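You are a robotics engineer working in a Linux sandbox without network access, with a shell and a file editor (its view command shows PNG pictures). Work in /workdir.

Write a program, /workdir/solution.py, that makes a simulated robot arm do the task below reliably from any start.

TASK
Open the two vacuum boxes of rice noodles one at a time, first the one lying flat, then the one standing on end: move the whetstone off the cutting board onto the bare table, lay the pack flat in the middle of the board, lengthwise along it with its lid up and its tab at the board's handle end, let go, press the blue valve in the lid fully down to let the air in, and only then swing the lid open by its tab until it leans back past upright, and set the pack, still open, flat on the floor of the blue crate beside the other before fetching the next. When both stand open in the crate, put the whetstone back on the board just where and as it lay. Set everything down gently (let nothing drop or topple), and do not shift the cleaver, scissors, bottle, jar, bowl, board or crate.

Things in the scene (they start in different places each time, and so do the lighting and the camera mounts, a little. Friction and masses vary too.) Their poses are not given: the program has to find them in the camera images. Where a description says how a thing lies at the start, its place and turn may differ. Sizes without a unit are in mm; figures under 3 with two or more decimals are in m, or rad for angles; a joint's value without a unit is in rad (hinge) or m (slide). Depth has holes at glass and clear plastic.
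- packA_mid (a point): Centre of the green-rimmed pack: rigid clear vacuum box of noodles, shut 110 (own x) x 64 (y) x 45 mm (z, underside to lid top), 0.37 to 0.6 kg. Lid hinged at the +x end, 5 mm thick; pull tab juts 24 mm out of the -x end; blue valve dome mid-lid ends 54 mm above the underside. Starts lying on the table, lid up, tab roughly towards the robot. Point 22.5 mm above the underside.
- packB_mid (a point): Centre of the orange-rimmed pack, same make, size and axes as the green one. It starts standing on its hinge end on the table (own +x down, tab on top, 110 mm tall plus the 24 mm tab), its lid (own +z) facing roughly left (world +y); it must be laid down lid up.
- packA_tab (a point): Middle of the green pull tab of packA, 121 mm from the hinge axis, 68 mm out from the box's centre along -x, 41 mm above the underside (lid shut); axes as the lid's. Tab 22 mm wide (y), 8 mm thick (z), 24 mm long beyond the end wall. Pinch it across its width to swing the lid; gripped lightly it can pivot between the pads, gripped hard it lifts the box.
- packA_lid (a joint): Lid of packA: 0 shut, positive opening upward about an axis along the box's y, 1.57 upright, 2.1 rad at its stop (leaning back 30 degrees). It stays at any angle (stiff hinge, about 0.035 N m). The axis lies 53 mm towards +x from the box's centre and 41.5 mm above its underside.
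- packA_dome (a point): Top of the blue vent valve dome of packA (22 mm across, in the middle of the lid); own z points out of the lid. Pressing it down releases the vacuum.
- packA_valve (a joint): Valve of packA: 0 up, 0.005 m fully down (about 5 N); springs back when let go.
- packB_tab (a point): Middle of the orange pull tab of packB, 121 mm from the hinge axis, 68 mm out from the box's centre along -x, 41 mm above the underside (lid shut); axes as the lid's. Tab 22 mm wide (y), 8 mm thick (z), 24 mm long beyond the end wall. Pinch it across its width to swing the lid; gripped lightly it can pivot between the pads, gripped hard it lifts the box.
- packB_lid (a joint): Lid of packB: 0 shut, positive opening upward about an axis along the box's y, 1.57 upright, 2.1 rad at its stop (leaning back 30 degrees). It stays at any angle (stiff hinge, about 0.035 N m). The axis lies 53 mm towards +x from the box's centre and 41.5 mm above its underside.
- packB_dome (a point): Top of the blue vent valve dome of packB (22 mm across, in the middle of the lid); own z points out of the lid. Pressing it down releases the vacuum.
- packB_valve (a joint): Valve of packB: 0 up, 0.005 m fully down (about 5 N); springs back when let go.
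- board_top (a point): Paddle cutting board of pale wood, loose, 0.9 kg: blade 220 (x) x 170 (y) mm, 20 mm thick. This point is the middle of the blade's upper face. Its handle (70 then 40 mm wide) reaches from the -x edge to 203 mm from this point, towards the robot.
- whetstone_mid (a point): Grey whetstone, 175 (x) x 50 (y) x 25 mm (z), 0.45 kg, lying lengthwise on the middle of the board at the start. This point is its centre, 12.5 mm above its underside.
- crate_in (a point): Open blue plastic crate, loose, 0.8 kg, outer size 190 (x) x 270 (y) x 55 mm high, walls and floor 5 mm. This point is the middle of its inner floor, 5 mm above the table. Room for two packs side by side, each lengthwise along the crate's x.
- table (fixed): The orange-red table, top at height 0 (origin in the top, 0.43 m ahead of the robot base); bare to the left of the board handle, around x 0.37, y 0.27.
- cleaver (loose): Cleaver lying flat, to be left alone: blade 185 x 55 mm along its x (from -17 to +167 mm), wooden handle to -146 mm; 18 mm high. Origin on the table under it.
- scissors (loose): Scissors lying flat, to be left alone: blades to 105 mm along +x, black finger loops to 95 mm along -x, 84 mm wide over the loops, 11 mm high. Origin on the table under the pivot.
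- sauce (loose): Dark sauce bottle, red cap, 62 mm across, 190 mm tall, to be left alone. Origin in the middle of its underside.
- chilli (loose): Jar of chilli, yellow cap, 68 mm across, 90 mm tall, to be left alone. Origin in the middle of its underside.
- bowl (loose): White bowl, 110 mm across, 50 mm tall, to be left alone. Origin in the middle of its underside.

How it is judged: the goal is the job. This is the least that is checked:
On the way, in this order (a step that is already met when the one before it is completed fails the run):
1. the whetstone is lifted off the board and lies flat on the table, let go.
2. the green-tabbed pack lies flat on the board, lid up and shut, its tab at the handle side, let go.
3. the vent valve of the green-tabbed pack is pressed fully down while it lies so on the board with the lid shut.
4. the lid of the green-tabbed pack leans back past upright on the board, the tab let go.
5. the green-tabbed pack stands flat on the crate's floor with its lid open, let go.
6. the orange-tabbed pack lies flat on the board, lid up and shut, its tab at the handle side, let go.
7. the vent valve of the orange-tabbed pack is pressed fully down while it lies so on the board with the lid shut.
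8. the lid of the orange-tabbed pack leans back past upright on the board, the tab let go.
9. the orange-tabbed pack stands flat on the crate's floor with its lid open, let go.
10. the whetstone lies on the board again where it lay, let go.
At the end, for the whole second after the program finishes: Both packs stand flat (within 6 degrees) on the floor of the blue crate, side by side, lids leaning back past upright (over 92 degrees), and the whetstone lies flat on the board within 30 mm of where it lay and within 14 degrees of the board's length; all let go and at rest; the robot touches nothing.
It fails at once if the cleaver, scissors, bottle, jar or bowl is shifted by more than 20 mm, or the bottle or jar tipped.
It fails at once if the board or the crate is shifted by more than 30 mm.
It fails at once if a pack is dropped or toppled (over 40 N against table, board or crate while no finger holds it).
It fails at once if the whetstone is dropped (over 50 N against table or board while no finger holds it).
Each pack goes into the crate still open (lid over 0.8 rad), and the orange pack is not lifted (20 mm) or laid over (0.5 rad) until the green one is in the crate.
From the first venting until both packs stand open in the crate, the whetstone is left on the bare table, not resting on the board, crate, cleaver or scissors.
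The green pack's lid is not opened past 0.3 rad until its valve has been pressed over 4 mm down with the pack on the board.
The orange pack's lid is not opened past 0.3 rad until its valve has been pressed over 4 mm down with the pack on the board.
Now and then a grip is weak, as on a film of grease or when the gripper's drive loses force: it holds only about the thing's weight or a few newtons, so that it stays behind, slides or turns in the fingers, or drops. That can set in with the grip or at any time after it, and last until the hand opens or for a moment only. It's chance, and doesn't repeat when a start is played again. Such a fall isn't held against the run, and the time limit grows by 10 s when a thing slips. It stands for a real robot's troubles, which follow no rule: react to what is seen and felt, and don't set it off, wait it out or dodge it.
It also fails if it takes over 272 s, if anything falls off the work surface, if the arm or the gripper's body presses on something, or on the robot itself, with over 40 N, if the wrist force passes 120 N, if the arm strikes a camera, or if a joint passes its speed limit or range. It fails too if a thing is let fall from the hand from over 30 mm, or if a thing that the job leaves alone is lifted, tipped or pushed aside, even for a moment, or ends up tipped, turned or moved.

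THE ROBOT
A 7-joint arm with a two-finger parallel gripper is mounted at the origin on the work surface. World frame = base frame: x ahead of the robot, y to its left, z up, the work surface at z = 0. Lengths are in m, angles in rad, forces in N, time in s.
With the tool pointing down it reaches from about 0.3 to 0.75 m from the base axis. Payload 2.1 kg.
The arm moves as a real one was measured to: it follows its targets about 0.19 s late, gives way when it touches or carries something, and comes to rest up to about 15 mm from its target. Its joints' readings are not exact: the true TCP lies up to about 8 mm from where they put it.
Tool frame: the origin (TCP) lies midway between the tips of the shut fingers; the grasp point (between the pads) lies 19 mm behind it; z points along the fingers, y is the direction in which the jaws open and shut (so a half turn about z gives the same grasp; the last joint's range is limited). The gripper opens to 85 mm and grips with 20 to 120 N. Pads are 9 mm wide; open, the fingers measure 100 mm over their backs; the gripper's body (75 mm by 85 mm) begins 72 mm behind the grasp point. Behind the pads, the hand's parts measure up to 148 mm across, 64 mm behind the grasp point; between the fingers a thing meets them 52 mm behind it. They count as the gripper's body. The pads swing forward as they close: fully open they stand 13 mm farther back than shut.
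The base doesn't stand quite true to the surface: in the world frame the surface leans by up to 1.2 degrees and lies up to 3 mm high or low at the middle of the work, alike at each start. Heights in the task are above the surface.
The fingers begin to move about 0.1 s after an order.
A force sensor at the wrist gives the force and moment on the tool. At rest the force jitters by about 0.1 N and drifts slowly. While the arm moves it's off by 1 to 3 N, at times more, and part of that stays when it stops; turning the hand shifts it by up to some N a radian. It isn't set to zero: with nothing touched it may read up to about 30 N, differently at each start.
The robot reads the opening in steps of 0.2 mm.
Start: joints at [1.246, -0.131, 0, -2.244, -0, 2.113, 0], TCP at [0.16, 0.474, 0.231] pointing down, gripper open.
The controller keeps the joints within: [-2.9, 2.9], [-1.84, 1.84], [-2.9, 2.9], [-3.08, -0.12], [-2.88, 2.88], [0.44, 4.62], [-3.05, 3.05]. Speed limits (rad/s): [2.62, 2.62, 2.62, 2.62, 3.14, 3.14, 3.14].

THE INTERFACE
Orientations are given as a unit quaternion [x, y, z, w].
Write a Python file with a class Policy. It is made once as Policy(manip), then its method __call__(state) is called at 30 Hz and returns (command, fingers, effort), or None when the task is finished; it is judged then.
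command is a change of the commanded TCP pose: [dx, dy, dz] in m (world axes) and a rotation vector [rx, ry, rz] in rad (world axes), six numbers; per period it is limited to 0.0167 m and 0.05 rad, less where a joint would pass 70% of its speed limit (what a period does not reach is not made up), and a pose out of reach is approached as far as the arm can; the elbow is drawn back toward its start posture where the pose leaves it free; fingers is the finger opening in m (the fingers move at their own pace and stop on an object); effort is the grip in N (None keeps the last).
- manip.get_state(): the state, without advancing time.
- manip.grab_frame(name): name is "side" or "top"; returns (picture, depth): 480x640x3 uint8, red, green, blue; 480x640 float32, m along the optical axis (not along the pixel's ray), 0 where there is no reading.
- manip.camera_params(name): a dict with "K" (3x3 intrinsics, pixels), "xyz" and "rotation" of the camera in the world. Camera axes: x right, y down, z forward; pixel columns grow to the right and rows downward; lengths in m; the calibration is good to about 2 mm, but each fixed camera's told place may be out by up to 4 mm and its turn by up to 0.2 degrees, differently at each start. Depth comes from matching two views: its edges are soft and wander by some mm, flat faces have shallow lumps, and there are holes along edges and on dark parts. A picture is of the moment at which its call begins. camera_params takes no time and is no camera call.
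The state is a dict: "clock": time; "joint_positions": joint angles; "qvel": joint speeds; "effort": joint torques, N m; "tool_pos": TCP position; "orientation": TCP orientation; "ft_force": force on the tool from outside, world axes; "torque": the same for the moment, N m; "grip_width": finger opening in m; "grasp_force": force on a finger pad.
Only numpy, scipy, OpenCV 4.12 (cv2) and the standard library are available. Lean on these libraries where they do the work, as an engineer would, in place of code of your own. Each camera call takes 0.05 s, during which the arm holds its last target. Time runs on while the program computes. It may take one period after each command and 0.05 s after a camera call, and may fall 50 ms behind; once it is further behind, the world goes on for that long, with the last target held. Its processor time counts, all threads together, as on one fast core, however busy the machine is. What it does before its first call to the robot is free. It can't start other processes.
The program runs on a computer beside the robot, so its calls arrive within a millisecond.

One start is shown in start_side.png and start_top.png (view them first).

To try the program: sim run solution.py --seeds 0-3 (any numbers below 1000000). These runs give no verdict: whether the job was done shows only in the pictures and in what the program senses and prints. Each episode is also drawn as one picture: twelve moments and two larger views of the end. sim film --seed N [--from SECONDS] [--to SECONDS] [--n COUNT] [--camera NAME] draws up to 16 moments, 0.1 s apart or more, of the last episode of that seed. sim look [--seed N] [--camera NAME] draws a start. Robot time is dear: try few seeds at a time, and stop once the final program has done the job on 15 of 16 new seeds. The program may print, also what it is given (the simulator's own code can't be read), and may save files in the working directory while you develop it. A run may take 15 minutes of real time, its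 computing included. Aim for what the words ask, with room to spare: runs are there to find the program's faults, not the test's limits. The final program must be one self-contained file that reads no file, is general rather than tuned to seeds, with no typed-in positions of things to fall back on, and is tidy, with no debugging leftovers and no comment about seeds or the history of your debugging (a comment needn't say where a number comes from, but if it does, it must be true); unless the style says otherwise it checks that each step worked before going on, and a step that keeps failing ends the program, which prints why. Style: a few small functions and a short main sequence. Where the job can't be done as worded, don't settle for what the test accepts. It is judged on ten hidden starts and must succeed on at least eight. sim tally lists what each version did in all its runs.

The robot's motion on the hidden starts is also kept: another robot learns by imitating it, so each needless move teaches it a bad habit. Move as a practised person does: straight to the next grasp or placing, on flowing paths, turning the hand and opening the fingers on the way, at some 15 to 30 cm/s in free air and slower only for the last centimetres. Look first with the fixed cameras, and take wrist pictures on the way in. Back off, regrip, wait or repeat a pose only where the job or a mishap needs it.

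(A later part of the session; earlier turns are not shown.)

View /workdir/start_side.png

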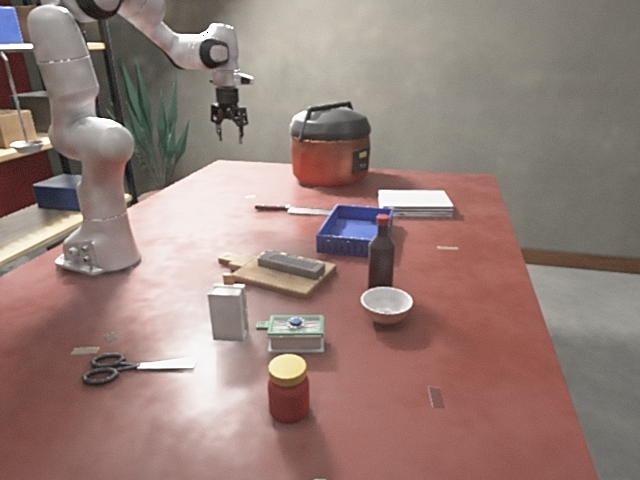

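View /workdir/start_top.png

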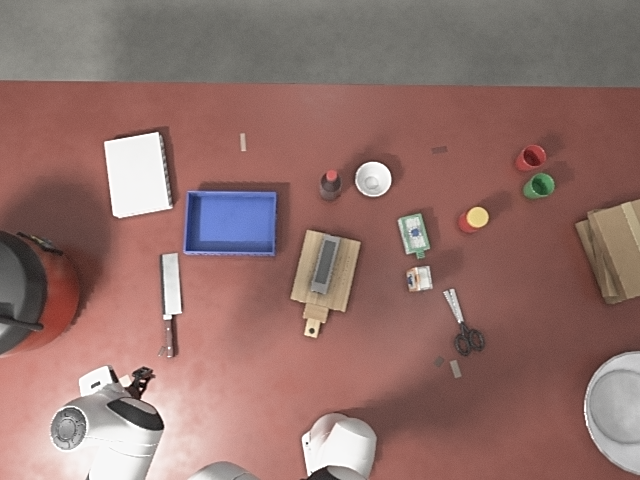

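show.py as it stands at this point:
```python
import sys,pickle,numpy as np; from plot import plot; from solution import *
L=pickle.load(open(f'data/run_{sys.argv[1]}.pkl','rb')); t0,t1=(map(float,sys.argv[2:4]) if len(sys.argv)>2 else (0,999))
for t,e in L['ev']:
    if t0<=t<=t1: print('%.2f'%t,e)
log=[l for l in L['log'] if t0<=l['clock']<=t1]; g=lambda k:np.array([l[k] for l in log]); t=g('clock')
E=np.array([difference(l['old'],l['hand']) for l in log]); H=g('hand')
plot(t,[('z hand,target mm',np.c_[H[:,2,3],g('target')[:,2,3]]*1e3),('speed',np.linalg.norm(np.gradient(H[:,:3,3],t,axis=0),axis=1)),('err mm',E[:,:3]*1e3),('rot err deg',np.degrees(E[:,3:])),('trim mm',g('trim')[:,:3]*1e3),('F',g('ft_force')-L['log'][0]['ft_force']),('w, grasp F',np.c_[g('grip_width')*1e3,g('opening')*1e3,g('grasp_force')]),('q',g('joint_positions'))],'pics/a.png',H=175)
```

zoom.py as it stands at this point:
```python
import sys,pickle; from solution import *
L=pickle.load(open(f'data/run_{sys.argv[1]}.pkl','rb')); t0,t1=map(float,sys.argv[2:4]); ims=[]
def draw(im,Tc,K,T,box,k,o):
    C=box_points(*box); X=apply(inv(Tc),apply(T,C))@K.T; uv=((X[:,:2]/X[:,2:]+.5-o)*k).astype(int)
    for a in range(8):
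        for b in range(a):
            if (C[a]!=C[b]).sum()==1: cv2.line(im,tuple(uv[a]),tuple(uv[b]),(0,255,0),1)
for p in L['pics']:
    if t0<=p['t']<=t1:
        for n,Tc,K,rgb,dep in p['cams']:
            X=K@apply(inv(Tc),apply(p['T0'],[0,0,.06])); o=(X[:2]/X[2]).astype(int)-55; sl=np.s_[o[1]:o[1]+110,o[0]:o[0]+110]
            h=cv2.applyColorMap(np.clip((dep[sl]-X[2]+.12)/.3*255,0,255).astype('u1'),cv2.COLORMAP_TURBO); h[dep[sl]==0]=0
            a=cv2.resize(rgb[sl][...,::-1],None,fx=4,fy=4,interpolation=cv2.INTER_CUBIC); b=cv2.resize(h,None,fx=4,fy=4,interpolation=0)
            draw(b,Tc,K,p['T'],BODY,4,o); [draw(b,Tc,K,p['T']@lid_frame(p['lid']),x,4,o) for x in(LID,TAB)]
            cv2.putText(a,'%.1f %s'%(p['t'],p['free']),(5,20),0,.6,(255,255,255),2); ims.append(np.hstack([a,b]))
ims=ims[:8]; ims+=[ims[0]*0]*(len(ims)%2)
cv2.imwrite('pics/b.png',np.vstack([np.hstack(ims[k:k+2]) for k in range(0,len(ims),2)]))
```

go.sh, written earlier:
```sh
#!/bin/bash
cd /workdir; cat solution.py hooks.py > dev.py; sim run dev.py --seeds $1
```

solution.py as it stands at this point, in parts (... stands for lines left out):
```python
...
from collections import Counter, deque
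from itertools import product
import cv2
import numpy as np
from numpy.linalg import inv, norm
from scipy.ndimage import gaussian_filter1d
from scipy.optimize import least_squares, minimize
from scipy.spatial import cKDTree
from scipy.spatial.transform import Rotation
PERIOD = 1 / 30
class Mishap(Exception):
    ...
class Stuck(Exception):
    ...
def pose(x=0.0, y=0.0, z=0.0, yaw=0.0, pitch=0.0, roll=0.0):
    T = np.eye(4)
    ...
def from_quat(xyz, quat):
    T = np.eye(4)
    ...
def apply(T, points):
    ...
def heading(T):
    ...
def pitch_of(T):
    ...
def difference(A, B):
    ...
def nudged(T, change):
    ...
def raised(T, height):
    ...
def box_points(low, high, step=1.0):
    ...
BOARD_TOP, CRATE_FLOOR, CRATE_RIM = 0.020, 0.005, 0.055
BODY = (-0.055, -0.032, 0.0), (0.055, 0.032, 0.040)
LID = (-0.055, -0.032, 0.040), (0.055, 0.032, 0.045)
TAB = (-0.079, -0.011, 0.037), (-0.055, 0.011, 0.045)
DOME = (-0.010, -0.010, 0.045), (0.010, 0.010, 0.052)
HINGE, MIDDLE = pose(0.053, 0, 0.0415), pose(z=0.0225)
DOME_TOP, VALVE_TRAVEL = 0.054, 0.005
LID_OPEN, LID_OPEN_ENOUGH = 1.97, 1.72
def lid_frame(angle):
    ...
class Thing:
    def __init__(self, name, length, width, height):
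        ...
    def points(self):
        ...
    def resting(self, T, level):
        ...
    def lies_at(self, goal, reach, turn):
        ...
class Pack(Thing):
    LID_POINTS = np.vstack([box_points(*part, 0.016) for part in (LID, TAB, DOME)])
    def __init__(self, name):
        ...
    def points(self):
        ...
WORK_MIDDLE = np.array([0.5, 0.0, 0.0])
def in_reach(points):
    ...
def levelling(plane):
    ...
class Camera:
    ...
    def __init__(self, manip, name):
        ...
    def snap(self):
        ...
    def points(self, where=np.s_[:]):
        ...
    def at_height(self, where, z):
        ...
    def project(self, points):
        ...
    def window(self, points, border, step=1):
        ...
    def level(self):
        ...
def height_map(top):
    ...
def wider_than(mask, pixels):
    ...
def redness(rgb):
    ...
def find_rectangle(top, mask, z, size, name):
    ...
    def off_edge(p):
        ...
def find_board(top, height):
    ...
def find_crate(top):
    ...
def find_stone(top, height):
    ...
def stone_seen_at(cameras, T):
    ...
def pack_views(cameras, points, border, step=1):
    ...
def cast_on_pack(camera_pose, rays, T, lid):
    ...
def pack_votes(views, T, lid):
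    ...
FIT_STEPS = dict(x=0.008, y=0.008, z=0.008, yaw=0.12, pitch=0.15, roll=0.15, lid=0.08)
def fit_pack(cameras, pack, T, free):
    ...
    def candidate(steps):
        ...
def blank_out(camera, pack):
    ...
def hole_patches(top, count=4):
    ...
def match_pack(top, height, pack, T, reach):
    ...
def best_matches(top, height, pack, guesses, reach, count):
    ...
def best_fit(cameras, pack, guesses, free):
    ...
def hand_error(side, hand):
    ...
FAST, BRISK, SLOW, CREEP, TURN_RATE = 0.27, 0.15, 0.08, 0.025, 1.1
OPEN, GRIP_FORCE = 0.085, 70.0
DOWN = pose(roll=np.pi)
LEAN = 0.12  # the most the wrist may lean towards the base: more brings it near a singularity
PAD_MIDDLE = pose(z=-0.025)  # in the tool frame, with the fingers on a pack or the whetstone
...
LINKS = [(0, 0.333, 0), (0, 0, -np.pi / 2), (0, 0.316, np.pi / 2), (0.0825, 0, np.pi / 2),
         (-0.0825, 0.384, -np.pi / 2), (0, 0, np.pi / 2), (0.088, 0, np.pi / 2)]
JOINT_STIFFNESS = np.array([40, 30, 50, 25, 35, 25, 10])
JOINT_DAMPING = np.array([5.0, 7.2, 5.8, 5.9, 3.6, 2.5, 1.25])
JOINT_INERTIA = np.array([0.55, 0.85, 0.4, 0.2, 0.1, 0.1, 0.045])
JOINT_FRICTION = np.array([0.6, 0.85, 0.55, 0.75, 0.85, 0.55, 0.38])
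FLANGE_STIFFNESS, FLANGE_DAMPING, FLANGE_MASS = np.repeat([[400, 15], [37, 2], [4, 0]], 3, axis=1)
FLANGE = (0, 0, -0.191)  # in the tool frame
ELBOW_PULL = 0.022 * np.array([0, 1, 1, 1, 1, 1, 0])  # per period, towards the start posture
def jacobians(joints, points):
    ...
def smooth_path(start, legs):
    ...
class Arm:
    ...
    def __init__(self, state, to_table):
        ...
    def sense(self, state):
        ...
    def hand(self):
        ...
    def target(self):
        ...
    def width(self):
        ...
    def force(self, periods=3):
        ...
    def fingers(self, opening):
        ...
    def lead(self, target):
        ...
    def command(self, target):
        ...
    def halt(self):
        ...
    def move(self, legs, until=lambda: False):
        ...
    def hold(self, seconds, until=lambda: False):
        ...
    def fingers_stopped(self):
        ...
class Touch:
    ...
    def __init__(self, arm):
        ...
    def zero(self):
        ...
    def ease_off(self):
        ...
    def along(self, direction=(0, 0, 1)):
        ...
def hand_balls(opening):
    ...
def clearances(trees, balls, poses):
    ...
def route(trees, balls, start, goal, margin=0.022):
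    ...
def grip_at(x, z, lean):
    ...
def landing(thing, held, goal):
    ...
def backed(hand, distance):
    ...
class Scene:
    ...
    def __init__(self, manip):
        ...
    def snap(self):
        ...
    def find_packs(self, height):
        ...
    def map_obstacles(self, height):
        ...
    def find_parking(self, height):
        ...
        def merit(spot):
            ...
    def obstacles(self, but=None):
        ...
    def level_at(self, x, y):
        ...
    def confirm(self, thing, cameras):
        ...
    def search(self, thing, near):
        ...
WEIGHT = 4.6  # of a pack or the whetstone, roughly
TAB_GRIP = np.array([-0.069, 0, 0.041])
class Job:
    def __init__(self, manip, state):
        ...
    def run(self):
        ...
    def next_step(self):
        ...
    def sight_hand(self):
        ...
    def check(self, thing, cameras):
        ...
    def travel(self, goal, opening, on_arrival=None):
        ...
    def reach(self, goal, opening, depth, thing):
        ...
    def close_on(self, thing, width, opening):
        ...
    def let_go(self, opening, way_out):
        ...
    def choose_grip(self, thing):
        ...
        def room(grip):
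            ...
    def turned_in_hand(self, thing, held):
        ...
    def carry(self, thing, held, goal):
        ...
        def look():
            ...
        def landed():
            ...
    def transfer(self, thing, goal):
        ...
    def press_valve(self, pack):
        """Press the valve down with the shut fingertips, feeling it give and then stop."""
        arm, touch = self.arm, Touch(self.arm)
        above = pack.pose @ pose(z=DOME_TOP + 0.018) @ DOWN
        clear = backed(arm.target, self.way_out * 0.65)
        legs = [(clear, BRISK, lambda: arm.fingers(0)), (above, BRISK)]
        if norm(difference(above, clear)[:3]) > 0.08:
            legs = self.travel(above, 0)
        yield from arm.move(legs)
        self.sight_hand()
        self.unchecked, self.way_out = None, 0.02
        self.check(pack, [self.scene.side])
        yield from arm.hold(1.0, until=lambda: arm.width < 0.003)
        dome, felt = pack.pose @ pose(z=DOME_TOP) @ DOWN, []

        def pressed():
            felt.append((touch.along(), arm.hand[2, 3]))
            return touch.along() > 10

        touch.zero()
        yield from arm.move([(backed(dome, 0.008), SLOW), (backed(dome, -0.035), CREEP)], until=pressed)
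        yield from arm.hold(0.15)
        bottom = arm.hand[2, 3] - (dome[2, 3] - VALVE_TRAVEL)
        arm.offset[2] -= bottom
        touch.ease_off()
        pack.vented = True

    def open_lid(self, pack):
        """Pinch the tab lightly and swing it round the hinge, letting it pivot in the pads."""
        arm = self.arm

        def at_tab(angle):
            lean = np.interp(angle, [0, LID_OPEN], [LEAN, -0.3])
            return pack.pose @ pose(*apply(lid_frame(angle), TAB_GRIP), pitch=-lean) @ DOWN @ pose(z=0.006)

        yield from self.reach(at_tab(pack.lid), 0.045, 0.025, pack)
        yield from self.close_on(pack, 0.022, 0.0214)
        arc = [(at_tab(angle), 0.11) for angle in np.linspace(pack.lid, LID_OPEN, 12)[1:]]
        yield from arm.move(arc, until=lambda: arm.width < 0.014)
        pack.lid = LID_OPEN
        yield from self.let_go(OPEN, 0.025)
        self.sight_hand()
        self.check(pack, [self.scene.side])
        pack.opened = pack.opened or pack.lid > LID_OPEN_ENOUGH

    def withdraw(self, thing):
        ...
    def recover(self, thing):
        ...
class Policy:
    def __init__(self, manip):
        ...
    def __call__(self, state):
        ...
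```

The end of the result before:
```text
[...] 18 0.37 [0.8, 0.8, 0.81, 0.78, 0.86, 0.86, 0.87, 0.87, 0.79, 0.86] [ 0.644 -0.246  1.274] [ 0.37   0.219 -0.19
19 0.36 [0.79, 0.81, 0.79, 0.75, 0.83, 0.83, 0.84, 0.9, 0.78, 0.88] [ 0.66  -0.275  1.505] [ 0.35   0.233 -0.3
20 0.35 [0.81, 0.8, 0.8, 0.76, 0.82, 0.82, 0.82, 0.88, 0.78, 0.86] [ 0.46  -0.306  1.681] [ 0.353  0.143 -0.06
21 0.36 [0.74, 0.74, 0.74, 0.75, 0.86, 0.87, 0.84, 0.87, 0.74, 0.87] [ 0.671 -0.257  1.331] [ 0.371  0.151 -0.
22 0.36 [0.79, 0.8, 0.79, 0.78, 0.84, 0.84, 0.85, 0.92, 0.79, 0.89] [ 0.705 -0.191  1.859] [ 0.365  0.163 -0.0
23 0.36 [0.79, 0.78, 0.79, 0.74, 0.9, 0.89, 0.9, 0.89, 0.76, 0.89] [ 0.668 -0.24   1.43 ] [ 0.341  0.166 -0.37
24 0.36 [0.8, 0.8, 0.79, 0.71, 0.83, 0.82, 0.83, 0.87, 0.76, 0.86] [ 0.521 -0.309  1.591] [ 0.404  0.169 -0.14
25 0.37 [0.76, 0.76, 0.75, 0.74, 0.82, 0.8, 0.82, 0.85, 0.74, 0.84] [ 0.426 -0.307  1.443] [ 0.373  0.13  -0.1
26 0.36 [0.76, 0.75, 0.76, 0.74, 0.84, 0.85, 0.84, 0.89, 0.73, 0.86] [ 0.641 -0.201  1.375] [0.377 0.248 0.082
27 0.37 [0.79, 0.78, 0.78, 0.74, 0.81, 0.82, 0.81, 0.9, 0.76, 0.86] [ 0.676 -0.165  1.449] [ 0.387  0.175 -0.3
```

```bash
cd /workdir; python3 - <<'E'
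s=open('solution.py').read()
a=s.index('        dome, felt = '); b=s.index('    def open_lid')
s=s[:a]+'''        dome, heights = pack.pose @ pose(z=DOME_TOP) @ DOWN, []

        def pressed():
            if arm.state["grasp_force"] < idle + 0.3:
                heights.clear()
            heights.append(arm.hand[2, 3])
            return touch.along() > 10

        idle = arm.state["grasp_force"]
        touch.zero()
        yield from arm.move([(backed(dome, 0.007), SLOW), (backed(dome, -0.035), CREEP)], until=pressed)
        yield from arm.hold(0.1)
        pack.vented = touch.along() > 5 and heights[0] - arm.hand[2, 3] > 0.7 * VALVE_TRAVEL
        if pack.vented:  # the valve's stop also tells the fingertips' true height
            arm.offset[2] += dome[2, 3] - VALVE_TRAVEL - arm.hand[2, 3]
        else:
            print(f"the valve of the {pack.name} was not felt to give")
        touch.ease_off()

'''+s[b:]
open('solution.py','w').write(s)
E
./go.sh 2; python3 show.py 3 | tail -n +11
```

View /workdir/pics/a.png

```text
seed 2: ran (54.96 s, 0.68 s of it while the program computed)
  peaks (forces smoothed over 0.04 s; joint_speed as a share of its limit): {'wrist_N': 17.49, 'joint_speed': 0.64}
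  printed:
    log 3
seed 2 drawn, picture: /workdir/pics/film_33_2.png
1 run
0.00 STEP ('transfer', 'whetstone')
2.69   hand [-3.2  8.7 -0. ] at [0.501 0.059 0.091]
3.67   hand [-3.9  8.  -0. ] at [0.518 0.037 0.023]
5.62   hand [-3.2  6.4 -0. ] at [0.354 0.219 0.059]
6.71 STEP ('transfer', 'green pack')
9.38   hand [-1.5  8.5 -0. ] at [ 0.581 -0.175  0.064]
10.36   hand [-0.8  8.  -0. ] at [ 0.595 -0.197  0.003]
12.26   hand [-3.8  8.9 -0. ] at [0.516 0.014 0.058]
12.26   fit green pack ['side'] x z pitch [514.3  14.8  54.8 -12.4  -0.1  -0.1] d [-0.3  0.1  0.5  0.  -0.1  0. ] lid 0.00 match 0.63 cpu 0.024
13.41 STEP ('press_valve', 'green pack')
14.38   hand [-3.2  7.7 -0. ] at [0.508 0.035 0.093]
14.38   fit green pack ['side'] x y yaw [507.4  35.1  20.  -11.8  -0.    0. ] d [-1.3 -0.6  0.   0.4  0.   0. ] lid 0.00 match 0.72 cpu 0.016
15.69 STEP ('open_lid', 'green pack')
16.46   hand [-3.4  8.3 -4.2] at [0.455 0.048 0.082]
17.07   hand [-4.   8.4 -4.3] at [0.439 0.05  0.054]
20.29   hand [-1.3  8.5 -4.9] at [0.604 0.015 0.168]
20.29   fit green pack ['side'] x y yaw lid [508.   34.7  20.  -10.   -0.    0. ] d [ 0.6 -0.4  0.   1.8  0.   0. ] lid 1.94 match 0.66 cpu 0.048
20.29 STEP ('transfer', 'green pack')
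21.44   hand [-3.6  6.6 -4.5] at [0.513 0.032 0.093]
22.43   hand [-3.1  6.9 -4.5] at [0.508 0.034 0.017]
24.57   hand [-3.5  8.8 -4.5] at [0.587 0.316 0.079]
24.57   fit green pack ['side'] x z pitch [582.1 317.4  78.2 -10.9   0.3   0.1] d [-0.1  0.  -0.4  0.   0.3  0. ] lid 1.94 match 0.51 cpu 0.016
25.86 STEP ('transfer', 'orange pack')
28.73   hand [-3.4  7.6 -4.1] at [ 0.434 -0.166  0.113]
29.71   hand [-4.2  8.3 -4.9] at [ 0.428 -0.237  0.076]
29.71   fit green pack ['top', 'side'] x y yaw lid [591.6 341.3   5.  -11.6  -0.    0. ] d [ 1.4 -2.3  0.  -0.5  0.   0. ] lid 1.95 match 0.57 cpu 0.068
32.56   hand [-3.8  6.9 -4.5] at [0.499 0.022 0.102]
32.56   fit orange pack ['side'] x z pitch [508.1  19.9  80.9  -6.8  36.   -2.1] d [-1.5  0.2 -0.9  0.   0.3  0. ] lid 0.00 match 0.64 cpu 0.020
34.51 STEP ('press_valve', 'orange pack')
35.61   hand [-2.6  7.9 -4.6] at [0.509 0.034 0.091]
35.61   fit orange pack ['side'] x y yaw [509.7  36.8  20.  -13.2  -0.    0. ] d [ 1.   1.1  0.  -1.   0.   0. ] lid 0.00 match 0.68 cpu 0.020
36.99 STEP ('open_lid', 'orange pack')
37.76   hand [-2.7  7.1 -4.1] at [0.458 0.05  0.081]
38.38   hand [-3.9  8.4 -4.3] at [0.441 0.053 0.054]
41.59   hand [-1.5  8.8 -4.7] at [0.606 0.015 0.168]
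41.59   fit orange pack ['side'] x y yaw lid [511.7  36.2  20.  -11.5  -0.    0. ] d [ 2.  -0.6  0.   1.7  0.   0. ] lid 1.94 match 0.63 cpu 0.040
41.59 STEP ('transfer', 'orange pack')
42.74   hand [-2.2  7.7 -4.4] at [0.514 0.034 0.092]
43.73   hand [-2.2  7.8 -4.3] at [0.512 0.035 0.017]
45.48   hand [-3.1  8.6 -4.5] at [0.565 0.21  0.078]
45.48   fit orange pack ['side'] x z pitch [563.4 210.1  72.3 -11.1  -1.7   0. ] d [ 2.3 -0.5 -5.7  0.  -1.7  0. ] lid 1.94 match 0.46 cpu 0.024
45.48   fit orange pack ['side'] x z pitch [507.2 221.2 108.  -11.1  68.1   0. ] d [-31.8   6.3  12.7   0.   -0.7   0. ] lid 1.94 match 0.03 cpu 0.028
45.48   fit orange pack ['side'] x z pitch [503.7 221.8 119.1 -11.1  75.1   0. ] d [-37.3   7.3  28.4   0.   17.8   0. ] lid 1.94 match 0.09 cpu 0.028
45.48   fit orange pack ['side'] x z pitch [504.8 221.6 126.7 -11.1  77.6   0. ] d [-39.    7.6  40.1   0.   31.8   0. ] lid 1.94 match 0.12 cpu 0.032
45.48   fit orange pack ['side'] x z pitch [561.5 210.5  72.2 -11.1  -1.1   0. ] d [ 14.1  -2.8 -11.    0.  -35.5   0. ] lid 1.94 match 0.50 cpu 0.024
45.48   fit orange pack ['side'] x z pitch [564.4 209.9  72.8 -11.1  -2.    0. ] d [ 12.8  -2.6  -7.7   0.  -24.9   0. ] lid 1.94 match 0.49 cpu 0.020
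45.48   fit orange pack ['side'] x z pitch [560.4 210.7  73.  -11.1  -0.4   0. ] d [  4.2  -0.8  -5.8   0.  -11.9   0. ] lid 1.94 match 0.46 cpu 0.020
45.48   fit orange pack ['side'] x z pitch [563.4 210.1  72.3 -11.1  -1.7   0. ] d [ 2.3 -0.5 -5.7  0.  -1.7  0. ] lid 1.94 match 0.46 cpu 0.024
45.48   fit orange pack ['side'] x z pitch [561.4 210.5  71.6 -11.1  -1.1   0. ] d [-4.6  0.9 -6.7  0.  10.4  0. ] lid 1.94 match 0.49 cpu 0.024
45.48   fit orange pack ['side'] x z pitch [561.9 210.4  72.  -11.1  -1.1   0. ] d [-8.9  1.7 -7.5  0.  21.8  0. ] lid 1.94 match 0.49 cpu 0.036
45.48   fit orange pack ['side'] x z pitch [561.  210.6  72.2 -11.1  -0.8   0. ] d [-14.2   2.8  -9.4   0.   33.6   0. ] lid 1.94 match 0.49 cpu 0.036
45.48   fit orange pack ['side'] x z pitch [608.6 201.3  80.8 -11.1 -63.6   0. ] d [ 29.4  -5.7  -3.8   0.  -17.8   0. ] lid 1.94 match -0.02 cpu 0.028
45.48   fit orange pack ['side'] x z pitch [612.5 200.5  83.6 -11.1 -64.7   0. ] d [30.  -5.9 -4.8  0.  -7.4  0. ] lid 1.94 match -0.03 cpu 0.024
45.48   fit orange pack ['side'] x z pitch [602.7 202.4  74.6 -11.1 -59.7   0. ] d [ 17.8  -3.5 -18.1   0.    9.1   0. ] lid 1.94 match -0.03 cpu 0.024
46.62 STEP ('transfer', 'whetstone')
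48.28   hand [-4.9  4.9 -4.4] at [0.361 0.239 0.065]
49.27   hand [-5.3  6.6 -4.4] at [0.341 0.239 0.005]
49.27   fit orange pack ['top', 'side'] x y yaw lid [566.  235.    5.  -11.2  -0.    0. ] d [-3.5 -2.6  0.  -0.1  0.   0. ] lid 1.94 match 0.61 cpu 0.060
51.40   hand [-2.9  7.1 -4.4] at [0.503 0.056 0.059]
52.52 STEP ('withdraw', 'whetstone')
53.38 STEP None
```

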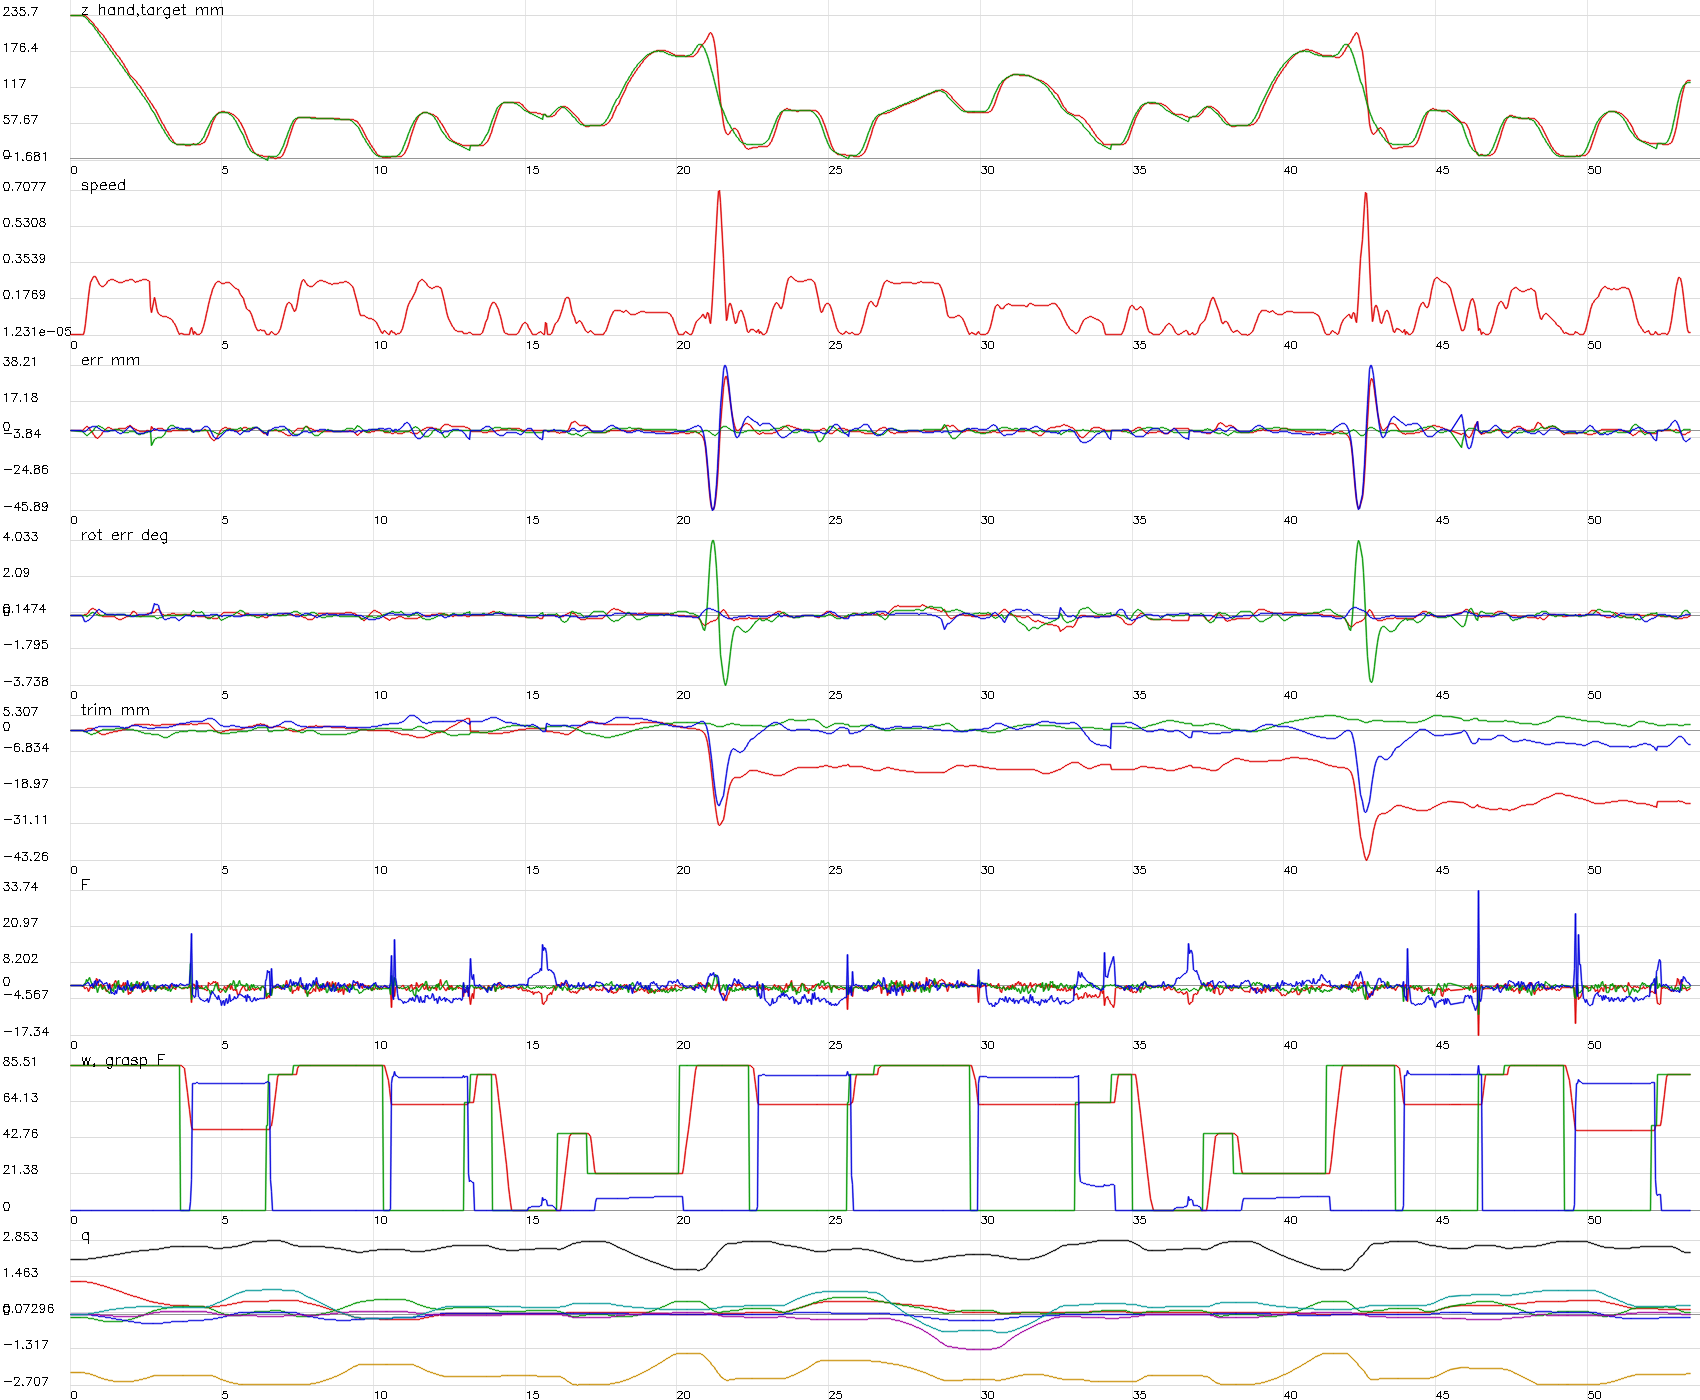

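View /workdir/pics/film_33_2.png

```bash
cd /workdir; python3 zoom.py 3 24 45.5; python3 show.py 3 29 38 >/dev/null
```

View /workdir/pics/b.png

View /workdir/pics/a.png

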